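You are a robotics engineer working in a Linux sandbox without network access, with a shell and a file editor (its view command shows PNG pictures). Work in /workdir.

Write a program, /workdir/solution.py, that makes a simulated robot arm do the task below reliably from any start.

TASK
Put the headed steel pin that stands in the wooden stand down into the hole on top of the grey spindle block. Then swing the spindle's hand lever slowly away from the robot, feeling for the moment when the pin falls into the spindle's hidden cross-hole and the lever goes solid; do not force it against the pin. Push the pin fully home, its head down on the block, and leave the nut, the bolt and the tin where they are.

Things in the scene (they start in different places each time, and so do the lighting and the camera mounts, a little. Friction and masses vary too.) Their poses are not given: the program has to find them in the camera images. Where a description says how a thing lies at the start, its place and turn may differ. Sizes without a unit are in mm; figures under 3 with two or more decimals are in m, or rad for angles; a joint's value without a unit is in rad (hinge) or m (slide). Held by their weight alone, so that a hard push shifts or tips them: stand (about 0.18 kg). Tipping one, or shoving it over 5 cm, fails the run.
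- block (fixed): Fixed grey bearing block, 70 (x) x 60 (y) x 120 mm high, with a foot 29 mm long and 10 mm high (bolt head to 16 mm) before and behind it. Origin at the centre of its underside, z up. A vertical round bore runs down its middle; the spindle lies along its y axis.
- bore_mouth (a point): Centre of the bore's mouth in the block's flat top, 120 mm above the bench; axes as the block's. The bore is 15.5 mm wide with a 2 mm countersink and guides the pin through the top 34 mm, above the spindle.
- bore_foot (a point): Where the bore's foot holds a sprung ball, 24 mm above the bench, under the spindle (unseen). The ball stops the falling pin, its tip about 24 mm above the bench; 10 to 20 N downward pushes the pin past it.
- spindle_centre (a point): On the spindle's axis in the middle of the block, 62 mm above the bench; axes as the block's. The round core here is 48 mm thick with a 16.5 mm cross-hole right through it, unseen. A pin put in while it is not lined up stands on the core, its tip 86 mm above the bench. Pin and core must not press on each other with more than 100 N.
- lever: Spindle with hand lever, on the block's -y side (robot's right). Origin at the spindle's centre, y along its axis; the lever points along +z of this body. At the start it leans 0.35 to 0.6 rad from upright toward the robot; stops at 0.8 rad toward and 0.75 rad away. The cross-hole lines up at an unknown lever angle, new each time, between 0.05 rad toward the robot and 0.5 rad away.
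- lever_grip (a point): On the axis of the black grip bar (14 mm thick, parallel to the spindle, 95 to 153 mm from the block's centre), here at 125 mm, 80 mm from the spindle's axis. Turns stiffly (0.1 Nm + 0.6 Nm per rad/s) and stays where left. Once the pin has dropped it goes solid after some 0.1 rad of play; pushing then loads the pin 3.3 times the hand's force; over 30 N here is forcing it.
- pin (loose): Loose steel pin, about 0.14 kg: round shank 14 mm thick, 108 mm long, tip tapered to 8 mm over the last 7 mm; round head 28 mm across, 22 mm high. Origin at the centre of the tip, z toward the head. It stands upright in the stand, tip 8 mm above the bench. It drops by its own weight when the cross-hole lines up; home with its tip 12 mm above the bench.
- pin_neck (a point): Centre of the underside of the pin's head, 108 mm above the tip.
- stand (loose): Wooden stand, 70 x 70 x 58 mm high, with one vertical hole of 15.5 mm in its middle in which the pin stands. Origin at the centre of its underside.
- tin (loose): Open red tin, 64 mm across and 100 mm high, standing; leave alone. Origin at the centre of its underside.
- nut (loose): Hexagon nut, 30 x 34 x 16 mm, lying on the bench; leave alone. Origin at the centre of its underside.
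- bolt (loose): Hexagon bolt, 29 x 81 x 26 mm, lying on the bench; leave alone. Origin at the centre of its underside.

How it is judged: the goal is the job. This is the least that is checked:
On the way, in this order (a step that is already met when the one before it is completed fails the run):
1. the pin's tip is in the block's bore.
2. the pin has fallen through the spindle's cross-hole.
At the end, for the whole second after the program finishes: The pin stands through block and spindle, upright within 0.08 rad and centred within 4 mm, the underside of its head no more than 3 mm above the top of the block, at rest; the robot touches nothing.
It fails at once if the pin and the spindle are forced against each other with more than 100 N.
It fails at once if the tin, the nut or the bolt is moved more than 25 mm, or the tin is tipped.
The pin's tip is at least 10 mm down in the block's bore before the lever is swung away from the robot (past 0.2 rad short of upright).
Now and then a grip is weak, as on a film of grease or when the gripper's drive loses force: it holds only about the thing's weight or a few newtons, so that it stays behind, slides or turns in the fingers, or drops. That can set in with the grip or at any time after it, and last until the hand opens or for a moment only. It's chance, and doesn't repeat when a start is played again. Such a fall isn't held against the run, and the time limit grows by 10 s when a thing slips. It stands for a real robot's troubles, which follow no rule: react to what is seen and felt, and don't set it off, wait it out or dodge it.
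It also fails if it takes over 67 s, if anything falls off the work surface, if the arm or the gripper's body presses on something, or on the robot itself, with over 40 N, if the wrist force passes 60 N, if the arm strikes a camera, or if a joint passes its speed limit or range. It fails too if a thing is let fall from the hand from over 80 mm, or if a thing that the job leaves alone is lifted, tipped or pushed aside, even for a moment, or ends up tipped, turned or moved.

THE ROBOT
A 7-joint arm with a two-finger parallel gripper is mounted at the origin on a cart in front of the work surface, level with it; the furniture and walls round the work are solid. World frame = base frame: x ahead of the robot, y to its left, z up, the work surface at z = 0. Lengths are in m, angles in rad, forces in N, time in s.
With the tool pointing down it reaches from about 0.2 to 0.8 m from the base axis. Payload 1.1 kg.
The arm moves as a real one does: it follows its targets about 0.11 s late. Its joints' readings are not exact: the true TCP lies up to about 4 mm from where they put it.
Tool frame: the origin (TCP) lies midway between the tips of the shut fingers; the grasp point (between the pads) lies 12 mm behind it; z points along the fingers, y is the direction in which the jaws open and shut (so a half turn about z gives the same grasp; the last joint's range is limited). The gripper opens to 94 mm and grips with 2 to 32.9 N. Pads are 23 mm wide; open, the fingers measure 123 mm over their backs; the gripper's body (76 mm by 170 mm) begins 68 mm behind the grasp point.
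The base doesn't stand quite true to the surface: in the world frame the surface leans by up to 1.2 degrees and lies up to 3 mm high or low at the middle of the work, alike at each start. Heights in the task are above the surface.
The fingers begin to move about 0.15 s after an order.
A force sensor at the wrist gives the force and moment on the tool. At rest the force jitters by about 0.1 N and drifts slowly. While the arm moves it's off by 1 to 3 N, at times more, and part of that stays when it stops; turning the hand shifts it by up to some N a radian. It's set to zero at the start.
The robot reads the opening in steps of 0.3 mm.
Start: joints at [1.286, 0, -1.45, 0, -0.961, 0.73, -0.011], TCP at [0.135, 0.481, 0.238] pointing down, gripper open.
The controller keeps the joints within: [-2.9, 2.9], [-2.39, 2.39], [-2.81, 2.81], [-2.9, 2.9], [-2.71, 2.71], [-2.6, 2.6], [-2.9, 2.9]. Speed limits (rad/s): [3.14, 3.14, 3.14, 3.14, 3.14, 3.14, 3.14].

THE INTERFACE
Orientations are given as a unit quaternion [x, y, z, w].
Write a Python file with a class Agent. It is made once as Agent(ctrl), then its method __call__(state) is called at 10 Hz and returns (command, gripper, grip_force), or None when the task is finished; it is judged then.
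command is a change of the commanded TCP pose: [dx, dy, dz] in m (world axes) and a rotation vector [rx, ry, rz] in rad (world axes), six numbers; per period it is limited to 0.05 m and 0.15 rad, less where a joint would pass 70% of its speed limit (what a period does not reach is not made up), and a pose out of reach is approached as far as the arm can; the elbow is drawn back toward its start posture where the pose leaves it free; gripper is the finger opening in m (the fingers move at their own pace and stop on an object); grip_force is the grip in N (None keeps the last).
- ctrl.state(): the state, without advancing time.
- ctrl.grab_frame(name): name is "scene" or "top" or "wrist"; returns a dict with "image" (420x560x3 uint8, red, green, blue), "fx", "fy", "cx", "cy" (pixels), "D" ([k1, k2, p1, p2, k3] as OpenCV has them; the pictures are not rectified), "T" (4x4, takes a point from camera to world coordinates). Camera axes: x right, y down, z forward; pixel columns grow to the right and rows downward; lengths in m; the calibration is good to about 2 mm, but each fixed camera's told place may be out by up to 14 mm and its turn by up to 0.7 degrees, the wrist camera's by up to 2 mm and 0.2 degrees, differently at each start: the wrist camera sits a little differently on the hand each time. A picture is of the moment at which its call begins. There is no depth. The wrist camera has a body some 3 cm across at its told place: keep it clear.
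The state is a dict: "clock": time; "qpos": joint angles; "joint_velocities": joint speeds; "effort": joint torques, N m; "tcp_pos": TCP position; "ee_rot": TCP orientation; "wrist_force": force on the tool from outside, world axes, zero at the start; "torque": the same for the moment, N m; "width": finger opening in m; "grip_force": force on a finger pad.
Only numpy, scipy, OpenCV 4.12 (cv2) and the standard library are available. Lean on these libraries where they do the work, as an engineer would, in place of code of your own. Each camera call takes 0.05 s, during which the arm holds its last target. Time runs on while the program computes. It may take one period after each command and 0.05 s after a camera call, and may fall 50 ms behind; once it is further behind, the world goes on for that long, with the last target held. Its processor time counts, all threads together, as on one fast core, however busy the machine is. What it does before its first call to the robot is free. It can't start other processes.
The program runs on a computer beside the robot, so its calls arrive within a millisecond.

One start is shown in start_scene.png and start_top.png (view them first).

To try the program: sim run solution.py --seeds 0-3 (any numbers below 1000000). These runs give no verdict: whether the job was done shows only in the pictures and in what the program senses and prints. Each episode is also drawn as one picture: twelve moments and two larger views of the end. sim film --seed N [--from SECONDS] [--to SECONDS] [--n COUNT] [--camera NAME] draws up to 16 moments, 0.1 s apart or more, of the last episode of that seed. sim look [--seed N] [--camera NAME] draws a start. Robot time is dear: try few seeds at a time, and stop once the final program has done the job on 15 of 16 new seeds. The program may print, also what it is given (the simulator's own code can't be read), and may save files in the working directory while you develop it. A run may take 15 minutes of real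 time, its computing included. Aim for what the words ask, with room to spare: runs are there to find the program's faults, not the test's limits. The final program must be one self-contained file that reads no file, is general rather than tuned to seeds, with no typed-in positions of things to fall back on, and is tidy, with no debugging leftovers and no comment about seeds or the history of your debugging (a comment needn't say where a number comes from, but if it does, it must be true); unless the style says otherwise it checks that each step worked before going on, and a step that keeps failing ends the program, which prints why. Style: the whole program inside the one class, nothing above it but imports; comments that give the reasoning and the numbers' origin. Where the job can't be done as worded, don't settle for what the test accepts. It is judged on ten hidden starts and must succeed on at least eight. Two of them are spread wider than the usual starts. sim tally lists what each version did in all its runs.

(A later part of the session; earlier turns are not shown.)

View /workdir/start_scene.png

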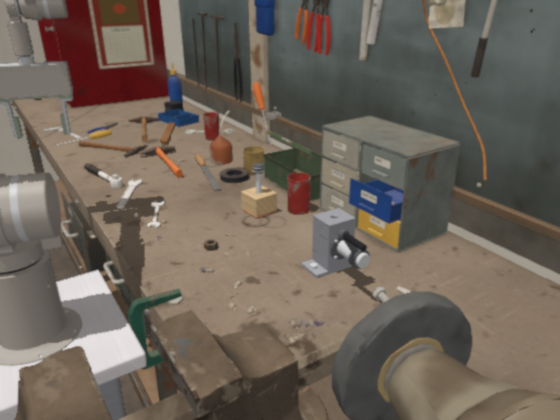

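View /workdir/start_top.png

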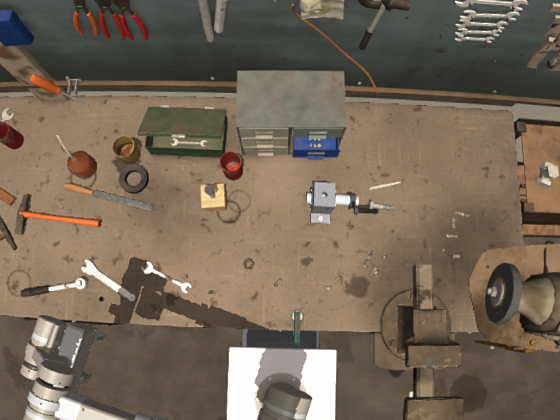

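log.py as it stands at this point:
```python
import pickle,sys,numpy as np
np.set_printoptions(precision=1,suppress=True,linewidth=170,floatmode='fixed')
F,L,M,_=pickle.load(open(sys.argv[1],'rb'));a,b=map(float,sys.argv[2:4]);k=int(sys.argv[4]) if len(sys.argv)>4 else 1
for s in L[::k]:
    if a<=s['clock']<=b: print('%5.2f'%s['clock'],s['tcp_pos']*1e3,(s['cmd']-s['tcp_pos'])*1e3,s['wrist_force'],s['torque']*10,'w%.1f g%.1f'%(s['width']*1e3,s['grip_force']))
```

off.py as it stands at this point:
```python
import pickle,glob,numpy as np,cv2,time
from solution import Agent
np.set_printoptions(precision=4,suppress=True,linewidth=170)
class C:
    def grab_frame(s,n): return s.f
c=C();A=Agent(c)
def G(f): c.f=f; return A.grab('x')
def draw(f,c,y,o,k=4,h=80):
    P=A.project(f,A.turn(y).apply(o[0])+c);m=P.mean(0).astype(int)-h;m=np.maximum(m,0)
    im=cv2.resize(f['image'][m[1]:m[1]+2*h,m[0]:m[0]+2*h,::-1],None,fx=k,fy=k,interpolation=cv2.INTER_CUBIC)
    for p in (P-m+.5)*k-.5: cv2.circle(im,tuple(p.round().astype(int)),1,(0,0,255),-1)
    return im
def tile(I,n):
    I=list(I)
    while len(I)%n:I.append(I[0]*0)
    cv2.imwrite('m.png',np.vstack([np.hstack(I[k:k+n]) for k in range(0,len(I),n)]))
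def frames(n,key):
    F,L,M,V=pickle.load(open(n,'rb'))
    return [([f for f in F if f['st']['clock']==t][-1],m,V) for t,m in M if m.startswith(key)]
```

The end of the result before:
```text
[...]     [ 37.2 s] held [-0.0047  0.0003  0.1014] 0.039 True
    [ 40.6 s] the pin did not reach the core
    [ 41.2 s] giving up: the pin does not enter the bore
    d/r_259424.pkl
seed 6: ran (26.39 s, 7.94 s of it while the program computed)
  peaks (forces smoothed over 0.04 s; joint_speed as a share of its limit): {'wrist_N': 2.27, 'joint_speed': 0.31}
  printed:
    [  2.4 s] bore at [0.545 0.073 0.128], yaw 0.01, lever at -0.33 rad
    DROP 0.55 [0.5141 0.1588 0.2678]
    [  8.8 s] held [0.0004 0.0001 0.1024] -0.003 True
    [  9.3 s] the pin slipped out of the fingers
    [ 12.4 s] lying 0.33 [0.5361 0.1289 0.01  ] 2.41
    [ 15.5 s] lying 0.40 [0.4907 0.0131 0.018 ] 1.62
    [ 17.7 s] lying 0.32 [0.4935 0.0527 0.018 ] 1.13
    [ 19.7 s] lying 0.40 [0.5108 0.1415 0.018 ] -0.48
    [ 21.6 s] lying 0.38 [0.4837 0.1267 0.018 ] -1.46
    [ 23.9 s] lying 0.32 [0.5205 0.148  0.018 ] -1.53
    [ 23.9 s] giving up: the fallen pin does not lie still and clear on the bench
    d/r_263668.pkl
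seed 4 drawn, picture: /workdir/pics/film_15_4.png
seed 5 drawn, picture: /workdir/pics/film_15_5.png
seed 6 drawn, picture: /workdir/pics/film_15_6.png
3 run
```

```bash
cd /workdir; python3 log.py d/r_282482.pkl 35 37.5; python3 log.py d/r_259424.pkl 16 31 2;  python3 - <<'E'
from off import *
I=[]
for n,k in (('282482',[-5,-3,-2]),('259424',[-4,-3,-1]),('263668',[-6,-5,-1])):
    F=pickle.load(open(f'd/r_{n}.pkl','rb'))[0];I+=[F[i]['image'][...,::-1] for i in k]
tile(I,3)
E
```

View /workdir/m.png

View /workdir/pics/film_15_5.png

```text
35.04 [517.8 173.8 267.4] [-2.3 -2.1 -5.1] [ 0.3  2.4 -0.9] [0.7 0.1 0.3] w23.8 g30.6
35.14 [517.1 173.5 266.6] [-1.5 -1.7 -4.3] [-0.2  2.7 -0.9] [0.7 0.1 0.1] w23.8 g30.6
35.24 [516.2 173.1 265.2] [ 1.5 -5.6 -3.7] [ 0.1  2.2 -1.3] [0.7 0.0 0.1] w23.8 g30.6
35.39 [515.9 172.4 264.2] [  7.4 -15.6  -5.0] [-0.4  2.8 -0.9] [1.0 0.1 0.2] w23.8 g30.6
35.49 [516.8 167.5 263.5] [ 14.3 -25.4  -7.4] [-0.6  3.4 -0.9] [1.4 0.4 0.2] w23.8 g30.6
35.59 [520.5 156.6 260.6] [ 19.0 -30.5  -7.8] [ 0.1  3.1 -1.0] [1.3 0.3 0.2] w23.8 g30.6
35.69 [528.3 141.8 257.1] [ 19.1 -30.5  -7.3] [ 0.3  2.6 -1.4] [ 1.1 -0.2  0.3] w23.8 g30.6
35.79 [537.4 126.0 253.3] [ 15.6 -25.5  -5.7] [ 1.3  2.7 -1.4] [ 0.9 -0.7  0.2] w23.8 g30.7
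35.89 [545.1 111.7 249.8] [ 10.2 -15.3  -3.1] [ 1.0  2.1 -1.1] [ 0.7 -0.8  0.3] w23.8 g30.7
35.99 [552.1 101.8 249.2] [ 3.1 -5.4 -7.0] [0.4 2.5 5.8] [ 4.4  1.4 -0.1] w23.8 g30.7
36.09 [555.8  97.3 249.0] [ -0.6  -0.9 -14.9] [-0.2  5.0 12.6] [ 7.9  3.9 -0.5] w23.8 g30.9
36.19 [557.3  96.8 248.9] [ -2.1  -0.4 -19.3] [-0.5  5.0 14.2] [ 8.4  4.8 -0.6] w23.8 g31.0
36.29 [561.6  97.5 248.5] [0.0 0.0 5.0] [ 1.4  4.6 38.2] [ 6.7  7.3 -0.4] w23.8 g31.0
36.39 [563.9  97.8 248.6] [0.0 0.0 5.0] [ 0.5  4.3 14.3] [ 6.4  2.4 -0.5] w23.8 g30.6
36.49 [562.5  97.5 251.6] [0.0 0.0 5.0] [ 0.2  1.9 -1.0] [ 0.7 -1.1  0.1] w23.8 g30.6
36.59 [564.4  97.8 253.9] [-1.9 -0.3  2.7] [ 0.3  2.2 -1.1] [ 1.0 -1.2  0.1] w23.8 g30.7
36.69 [563.7  97.7 255.2] [-1.1 -0.2  1.4] [-0.0  2.5 -1.1] [ 0.9 -0.7  0.1] w23.8 g30.6
36.79 [563.0  97.6 255.5] [-0.5 -0.1  1.1] [0.0 2.3 0.1] [ 1.0 -0.4  0.1] w28.1 g0.0
36.89 [563.0  97.6 255.7] [-0.5 -0.1  0.9] [ 0.3  2.4 -0.0] [ 0.8 -0.5  0.2] w45.8 g0.0
36.99 [562.9  97.6 255.8] [-0.4 -0.1  0.8] [0.3 2.3 0.0] [ 0.9 -0.5 -0.1] w58.0 g0.0
37.09 [562.9  97.6 255.8] [-2.2 -4.7  0.4] [0.2 2.3 0.1] [ 0.9 -0.6  0.1] w59.7 g0.0
37.19 [562.8  97.5 256.0] [ -7.3 -17.1  -0.8] [ 0.8  2.4 -1.0] [ 1.0 -0.8  0.1] w60.0 g0.0
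37.29 [562.4  94.3 258.4] [-14.4 -31.8  -4.7] [0.1 3.1 0.2] [ 1.4 -0.9  0.2] w60.0 g0.0
37.39 [557.2  83.2 257.7] [-18.0 -41.9  -5.8] [0.6 3.7 0.7] [ 1.4 -0.6  0.1] w60.0 g0.0
37.49 [549.8  65.7 256.4] [-20.0 -46.7  -6.4] [0.7 2.3 0.9] [ 0.9 -0.5  0.0] w60.0 g0.0
17.28 [355.9 107.9 201.7] [ 0.2 -8.2 -1.7] [ 2.4 -0.5  0.7] [-0.2 -1.2  0.4] w55.7 g0.0
17.48 [359.3 101.2 202.3] [  2.4 -13.2  -2.3] [ 1.4 -0.6  0.2] [ 0.2 -0.0  0.3] w44.1 g0.0
17.68 [364.4  87.6 203.1] [  3.4 -12.1  -3.1] [-0.1 -0.6 -0.6] [-0.4  1.1 -0.0] w44.1 g0.0
17.88 [369.3  76.3 203.4] [  3.3 -10.8  -3.4] [ 0.1 -1.3 -0.3] [-1.4  2.0 -0.3] w44.1 g0.0
18.08 [375.0  64.6 203.0] [-0.4 -3.2 -3.0] [ 0.2 -1.0  0.4] [-2.1  2.5 -0.8] w44.1 g0.0
18.28 [378.0  56.8 202.4] [ -3.4   4.6 -14.6] [-0.8 -1.5  0.1] [-2.4  2.6 -0.8] w44.1 g0.0
18.48 [375.4  60.1 189.5] [ -0.8   1.3 -31.5] [ 0.6 -2.8  0.9] [-2.5  2.2 -1.0] w44.1 g0.0
18.68 [373.8  62.0 160.2] [  0.8  -0.6 -39.6] [-0.7 -1.4  0.2] [-2.5  2.4 -0.7] w44.1 g0.0
18.88 [374.0  62.0 123.7] [  0.6  -0.6 -38.0] [-1.2 -1.2  0.8] [-2.4  2.4 -0.7] w44.1 g0.0
19.08 [374.0  62.3  88.7] [  0.6  -1.0 -25.3] [-0.6 -1.6 -0.1] [-2.6  2.6 -0.8] w44.1 g0.0
19.28 [373.6  63.1  65.3] [ 2.1 -0.8 -7.1] [-0.4 -1.3 -0.3] [-2.6  2.8 -0.9] w44.1 g0.0
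19.48 [376.2  61.4  58.9] [  5.8   6.4 -13.0] [-0.5 -1.5  0.6] [-2.8  2.4 -1.0] w44.1 g0.0
19.68 [382.6  65.7  47.2] [  7.1   8.6 -16.1] [-0.5 -0.9  0.1] [-2.4  2.6 -0.9] w44.1 g0.0
19.88 [389.2  73.7  32.0] [ 4.3  3.9 -8.1] [-0.2 -1.4 -0.2] [-2.7  2.5 -0.9] w44.1 g0.0
20.08 [392.2  78.3  24.2] [ 1.2 -0.8 -0.3] [-0.6 -1.7  0.1] [-2.5  2.5 -1.0] w44.1 g0.0
20.28 [392.9  78.5  24.0] [ 0.6 -0.9 -0.1] [-0.8 -1.6  0.2] [-2.7  2.7 -0.8] w44.1 g0.0
20.48 [393.3  78.2  23.8] [ 1.4  0.5 -2.4] [-0.4 -1.2  0.4] [-2.6  2.5 -0.8] w44.1 g0.0
20.68 [392.3  80.6  20.5] [ 3.7 -0.9 -1.6] [-0.7 -1.5  0.2] [-2.5  2.7 -0.9] w44.1 g0.0
20.88 [393.7  81.6  17.7] [ 3.6 -0.7 -1.2] [-0.5 -2.1  0.3] [-2.7  2.4 -1.0] w44.1 g0.0
21.08 [395.9  82.3  16.0] [ 2.7 -0.3 -2.0] [-0.5 -1.5  0.5] [-2.6  2.4 -0.8] w44.1 g0.0
21.28 [397.9  83.1  14.4] [ 2.0 -0.0 -2.8] [-0.3 -1.5  0.6] [-2.6  2.3 -0.9] w44.1 g0.0
21.48 [399.4  84.1  12.1] [ 1.8  0.1 -3.0] [-0.5 -1.5  0.4] [-2.7  2.2 -0.9] w44.1 g0.0
21.68 [400.3  84.9  11.1] [-1.6 -1.3  2.5] [-5.8 -4.9  9.2] [-0.5  6.3  1.8] w44.1 g4.4
21.88 [400.2  86.3  14.5] [-1.5 -2.7 -0.9] [-0.5 -1.3  0.2] [-2.6  2.7 -0.7] w39.4 g0.0
22.08 [399.4  86.2  15.0] [-0.7 -2.6 -1.4] [-0.2 -1.4 -0.7] [-2.8  2.5 -1.0] w27.3 g32.0
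22.28 [399.1  86.0  15.1] [-0.4 -2.5 -1.5] [-0.3 -1.2 -0.8] [-3.0  3.0 -0.8] w27.3 g32.0
22.48 [399.1  85.0  15.1] [-0.4 -1.4 -1.5] [-0.6 -1.3 -0.6] [-2.9  3.2 -0.6] w27.8 g3.0
22.68 [399.0  84.4  15.2] [-2.4 -2.7  2.5] [-0.6 -1.1 -0.8] [-3.0  3.3 -0.7] w27.8 g3.0
22.88 [396.8  82.1  18.5] [-5.3 -5.3  9.1] [-0.6 -1.2 -1.5] [-3.6  3.9 -0.6] w27.8 g3.0
23.08 [391.2  77.9  28.1] [-6.2 -6.9 12.0] [ 0.0 -1.3 -1.4] [-3.3  3.8 -0.8] w27.8 g3.0
23.28 [383.7  72.5  39.2] [-4.7 -7.0 12.5] [-1.2 -1.1 -1.0] [-3.3  3.4 -0.8] w27.8 g3.0
23.48 [376.2  67.6  48.8] [-1.1 -5.7 10.3] [-0.8 -1.1 -1.0] [-3.3  3.6 -0.7] w27.8 g3.0
23.68 [374.5  63.1  58.4] [ 0.1 -1.8  2.8] [-1.0 -1.7 -1.2] [-3.5  3.5 -0.7] w27.8 g3.0
23.88 [374.2  59.6  62.3] [0.4 1.8 6.0] [-0.7 -1.1 -1.6] [-3.5  3.8 -0.8] w27.8 g3.0
24.08 [374.5  58.2  70.5] [0.1 3.2 9.9] [-0.8 -1.7 -1.3] [-3.1  3.5 -0.7] w27.8 g3.0
24.28 [375.2  57.7  82.7] [-0.6  3.7 12.5] [-0.3 -0.6 -0.9] [-2.7  2.8 -0.5] w27.8 g3.0
24.48 [375.2  58.0  97.7] [-0.6  3.4 12.9] [ 0.1 -1.1 -1.6] [-2.3  2.0 -0.4] w27.8 g3.0
24.68 [375.4  58.3 113.2] [-0.8  3.1 11.1] [ 1.1 -0.1 -1.8] [-1.4  0.9 -0.2] w27.8 g3.0
24.88 [375.5  58.7 126.9] [-0.9  2.7  7.3] [ 0.9 -0.4 -0.9] [-0.6  0.5 -0.0] w27.8 g3.0
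25.08 [376.0  59.2 136.9] [-1.4  2.2  1.0] [ 1.6 -0.2 -1.3] [-0.0 -0.8  0.1] w27.8 g3.0
25.28 [374.9  61.2 139.3] [-0.3  0.2 -1.4] [ 1.3 -0.2 -1.4] [ 0.2 -1.0  0.0] w27.8 g3.0
25.48 [373.2  62.0 139.0] [ 1.4 -0.6 -1.0] [ 1.2 -0.1 -1.2] [ 0.1 -0.6  0.0] w27.8 g3.0
25.68 [373.8  62.3 139.2] [ 0.8 -0.9 -1.2] [ 1.4  0.0 -1.3] [ 0.2 -0.7  0.0] w27.0 g32.0
25.88 [374.0  62.4 139.4] [ 0.6 -1.0 18.0] [ 1.1 -0.1 -1.0] [ 0.0 -0.8  0.1] w27.0 g32.0
26.08 [373.6  62.3 154.4] [ 1.0 -0.9 45.5] [ 0.1  0.2 -2.0] [ 0.2 -0.6  0.2] w27.0 g32.0
26.28 [375.0  62.5 197.4] [-0.4 -1.2 45.2] [ 0.5  0.1 -1.5] [ 0.1 -0.7  0.0] w27.0 g32.0
26.48 [375.8  62.7 239.9] [-1.2 -1.3 22.1] [ 1.1  0.0 -1.5] [ 0.1 -0.7  0.1] w27.0 g32.0
26.68 [376.0  62.9 261.2] [13.2  7.4  0.8] [ 0.7  0.2 -1.1] [-0.1 -0.3  0.2] w27.0 g32.0
26.88 [386.3  70.6 265.0] [32.9 18.2 -3.1] [ 0.4  0.1 -0.8] [-0.1 -0.2  0.0] w27.0 g32.0
27.08 [415.4  87.8 264.8] [28.6 16.3 -2.8] [ 2.0 -0.8 -1.2] [-0.1 -0.9  0.3] w27.0 g32.0
27.28 [440.2 102.7 264.1] [ 7.9  3.9 -2.2] [ 2.1  0.7 -1.3] [ 0.2 -1.7  0.1] w27.0 g32.0
27.53 [446.8 106.5 263.8] [ 11.8 -13.2  -3.9] [ 1.4 -0.3 -1.4] [-0.2 -0.7  0.2] w27.0 g32.0
27.73 [457.1  97.6 261.5] [ 23.0 -31.7  -5.9] [ 1.2 -0.4 -0.8] [ 0.5 -0.7  0.2] w27.0 g32.0
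27.93 [478.9  70.5 256.2] [ 19.2 -27.3  -4.1] [ 2.0  0.4 -1.2] [ 0.1 -1.4  0.4] w27.0 g32.0
28.13 [496.8  46.5 252.2] [ 4.2 -7.1 -5.0] [ 2.2 -0.9 -1.0] [-0.4 -1.8  0.4] w27.0 g32.0
28.33 [501.7  40.8 250.4] [ -0.8  -1.3 -15.8] [ 1.7 -0.4  0.1] [-0.1 -1.1  0.4] w27.0 g32.0
28.53 [501.3  40.7 238.2] [-0.4 -1.2 -3.7] [ 1.8 -0.4 -1.5] [-0.1 -2.6  0.4] w27.0 g32.0
28.73 [501.3  40.3 236.2] [-0.3 -0.8 -1.6] [ 2.0 -0.3 -0.8] [ 0.4 -3.0  0.3] w27.0 g32.0
28.93 [501.1  40.3 235.5] [-0.1 -0.8 -1.0] [ 2.2 -0.3 -0.6] [ 0.1 -3.4  0.4] w27.0 g32.0
29.13 [501.0  40.3 235.1] [-0.1 -0.8 -0.6] [ 2.5 -0.4 -1.1] [ 0.2 -3.5  0.4] w27.0 g32.0
29.33 [501.1  40.3 234.7] [-0.1 -0.8 -4.2] [ 2.4 -0.2 -0.9] [ 0.1 -3.7  0.4] w27.0 g32.0
29.53 [500.4  40.2 231.3] [ 0.5 -0.7 -4.7] [ 3.2 -0.5 -1.4] [-0.2 -4.3  0.4] w27.0 g32.0
29.73 [500.5  40.2 227.5] [ 0.4 -0.7 -4.9] [ 2.5 -0.7 -0.8] [-0.3 -4.5  0.2] w27.0 g32.0
29.93 [500.6  40.3 223.8] [ 0.3 -0.8 -5.2] [ 2.8 -0.8 -1.0] [-0.2 -4.8  0.4] w27.0 g32.0
30.13 [500.7  40.3 219.3] [ 0.3 -0.8 -4.7] [ 3.0 -0.3 -1.1] [-0.1 -5.0  0.4] w27.0 g32.0
30.33 [500.7  40.3 215.2] [ 0.2 -0.8 -4.6] [ 3.3 -0.1 -0.7] [-0.1 -5.1  0.5] w27.0 g32.0
30.53 [500.7  40.3 211.2] [ 0.2 -0.8 -4.7] [ 3.4 -0.3 -0.8] [-0.2 -5.6  0.5] w27.0 g32.0
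30.73 [501.0  40.3 207.9] [-0.0 -0.8  1.0] [2.6 0.1 8.6] [-0.3 -2.7  0.5] w27.0 g32.0
30.93 [501.2  40.3 207.9] [-0.3 -0.8 14.7] [ 2.1 -0.4  8.7] [-0.2 -2.2  0.4] w27.0 g32.0
```

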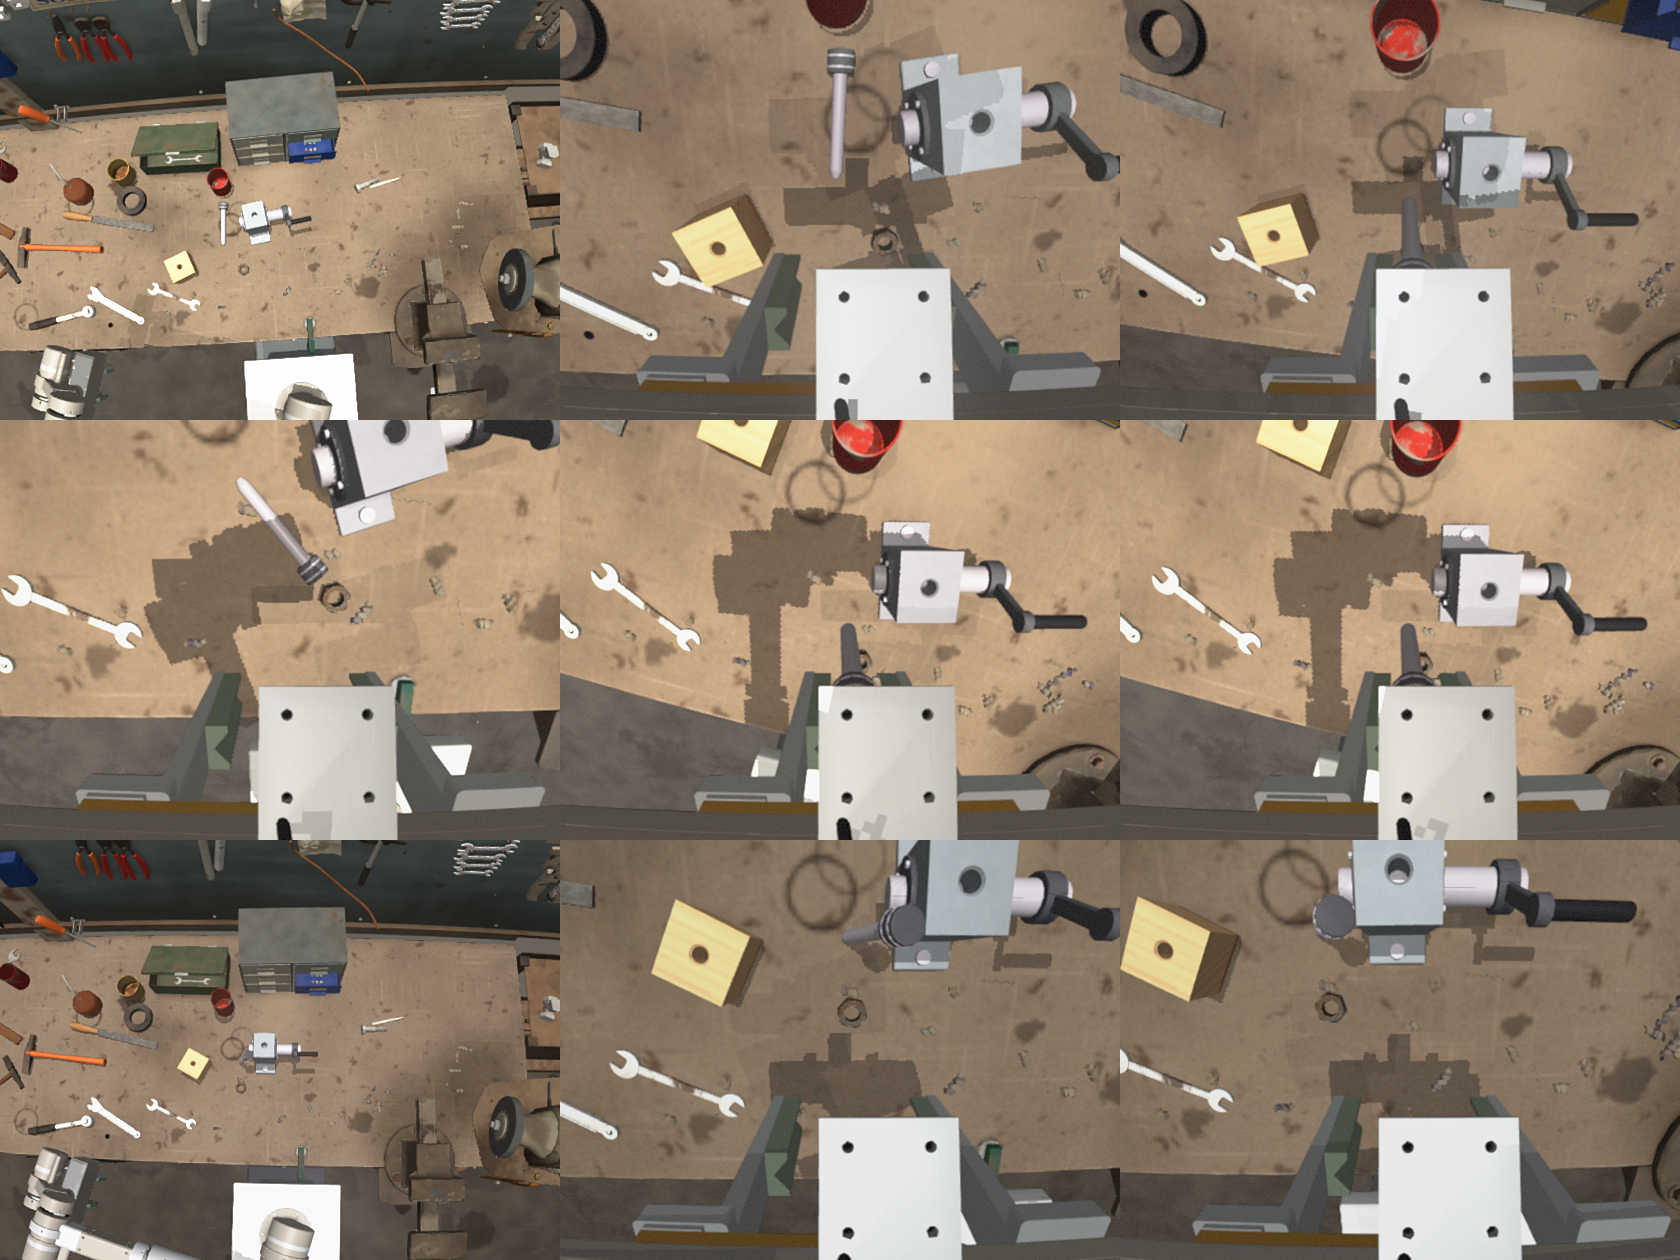

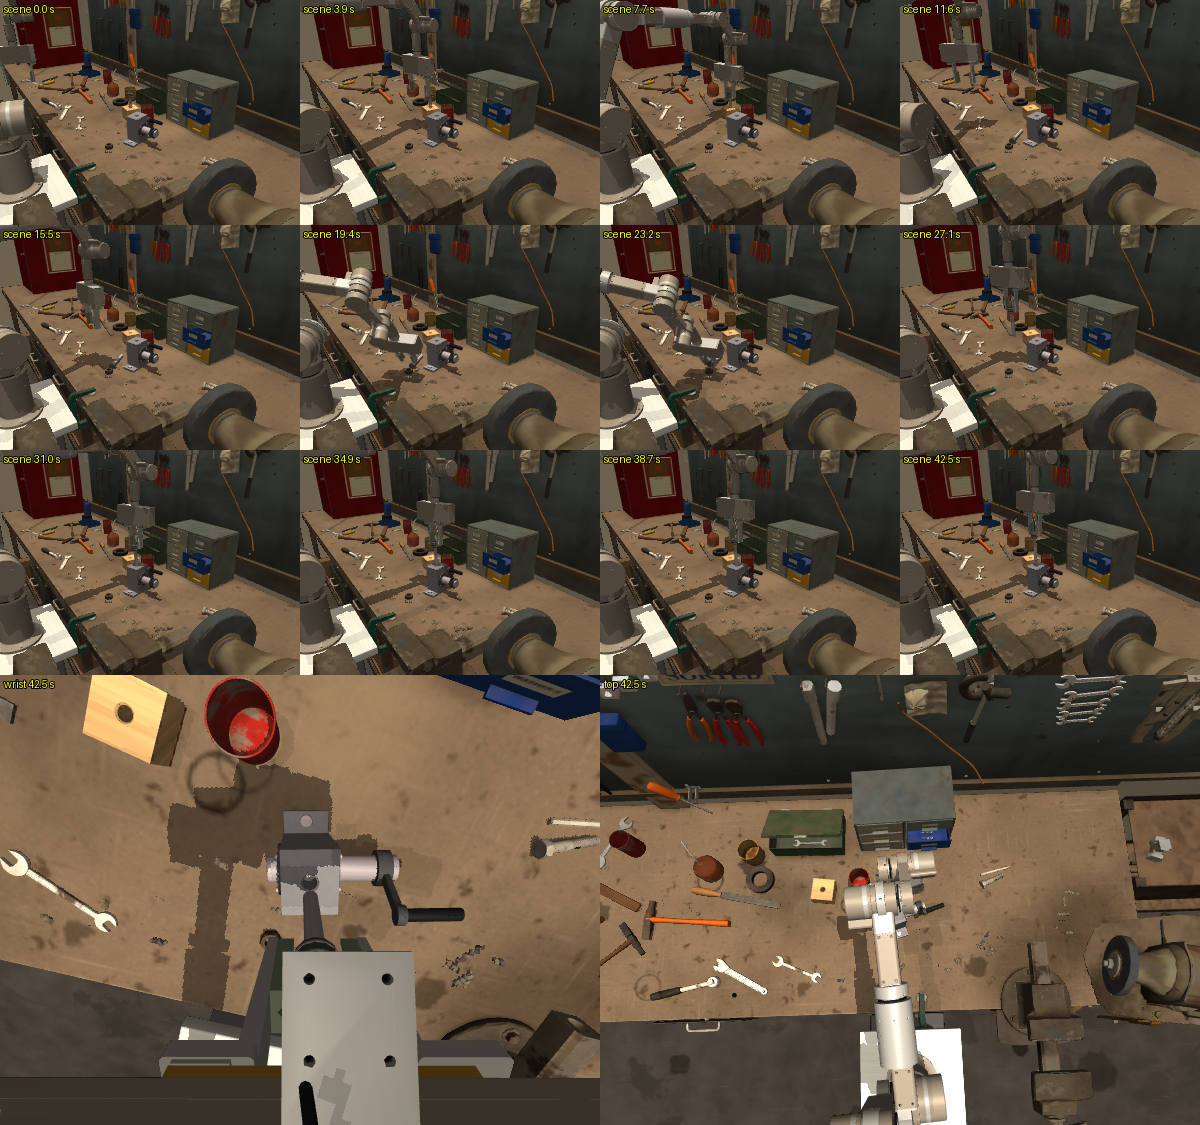

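```bash
cd /workdir; python3 - <<'E'
from off import *
from scipy.spatial.transform import Rotation as R
F,L,M,V=pickle.load(open('d/r_259424.pkl','rb'))
for s in L:
    if 17<s['clock']<31 and (abs(s['joint_velocities']).max()>1.3 or int(s['clock']*10)%8==0): print(round(s['clock'],1),(R.from_quat(s['ee_rot'])*R.from_euler('Y',-np.pi)).as_euler('ZXY').round(3),s['qpos'].round(2),s['joint_velocities'].round(1))
E
```

```text
17.7 [ 0.309 -0.004 -0.257] [ 0.19 -0.63 -2.02  0.03 -1.09  0.4  -0.11] [-0.7 -0.8 -0.6  0.6 -0.  -0.5 -1.7]
17.8 [ 0.406 -0.003 -0.335] [ 0.1  -0.71 -2.08  0.1  -1.09  0.36 -0.3 ] [-1.1 -0.7 -0.6  0.9 -0.  -0.4 -2.1]
17.9 [ 0.495 -0.004 -0.41 ] [-0.02 -0.77 -2.14  0.2  -1.09  0.33 -0.51] [-1.3 -0.5 -0.5  1.1  0.  -0.2 -2.2]
18.0 [ 0.571 -0.006 -0.476] [-0.16 -0.81 -2.18  0.31 -1.09  0.32 -0.73] [-1.4 -0.3 -0.4  1.1 -0.1  0.  -2.1]
18.1 [ 0.63  -0.007 -0.532] [-0.29 -0.83 -2.22  0.42 -1.09  0.33 -0.91] [-1.1 -0.1 -0.3  0.9 -0.   0.2 -1.6]
18.5 [ 0.699 -0.003 -0.592] [-0.43 -0.84 -2.28  0.53 -1.1   0.34 -1.13] [-0.   0.  -0.3  0.   0.  -0.2 -0.1]
19.3 [ 0.702  0.003 -0.593] [-0.43 -0.75 -2.51  0.58 -0.98  0.19 -1.31] [-0.   0.1 -0.1  0.   0.1 -0.1 -0.1]
20.1 [ 0.7    0.005 -0.592] [-0.34 -0.58 -2.52  0.62 -0.87  0.12 -1.33] [ 0.  0. -0.  0.  0. -0. -0.]
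20.9 [ 0.701  0.006 -0.592] [-0.33 -0.56 -2.52  0.63 -0.86  0.1  -1.34] [ 0.   0.1  0.   0.   0.  -0.  -0. ]
21.7 [ 0.703  0.003 -0.593] [-0.31 -0.51 -2.51  0.64 -0.83  0.08 -1.35] [-0. -0. -0.  0.  0.  0.  0.]
22.5 [ 0.702  0.001 -0.595] [-0.31 -0.53 -2.51  0.64 -0.84  0.08 -1.34] [-0. -0. -0. -0. -0. -0.  0.]
23.3 [ 0.7    0.004 -0.593] [-0.38 -0.64 -2.51  0.6  -0.94  0.12 -1.33] [-0.2 -0.2 -0.  -0.1 -0.2  0.1  0. ]
24.1 [ 0.689  0.001 -0.532] [-0.36 -0.69 -2.43  0.5  -1.02  0.15 -1.2 ] [ 0.5  0.2  0.4 -0.5 -0.1  0.   0.7]
24.9 [ 0.691 -0.005 -0.109] [ 0.08 -0.39 -2.01  0.06 -1.06  0.37 -0.62] [ 0.3  0.4  0.4 -0.3 -0.   0.4  0.4]
25.7 [ 0.7   -0.002  0.007] [ 0.16 -0.3  -1.91 -0.01 -1.07  0.47 -0.54] [ 0. -0. -0. -0.  0.  0.  0.]
26.5 [ 0.699 -0.002  0.007] [ 0.16 -0.32 -1.71 -0.01 -1.13  0.63 -0.54] [-0.  -0.   0.4  0.  -0.1  0.3  0. ]
27.3 [ 0.342 -0.004  0.007] [ 0.22 -0.12 -1.5  -0.01 -1.05  0.72 -0.12] [ 0.1  0.2  0.2 -0.   0.1  0.1  0.4]
28.0 [0.31  0.001 0.038] [ 0.11  0.02 -1.4  -0.01 -1.    0.77 -0.2 ] [-0.2  0.3  0.2 -0.   0.1  0.1 -0.2]
28.8 [ 0.308 -0.003  0.044] [ 0.08  0.05 -1.4  -0.01 -0.97  0.76 -0.23] [-0.  0. -0. -0.  0. -0. -0.]
29.6 [ 0.309 -0.003  0.046] [ 0.08  0.05 -1.42 -0.01 -0.97  0.75 -0.23] [ 0. -0. -0. -0.  0. -0. -0.]
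30.4 [ 0.309 -0.003  0.046] [ 0.08  0.05 -1.45 -0.01 -0.96  0.73 -0.23] [ 0.  0. -0. -0.  0. -0.  0.]
```

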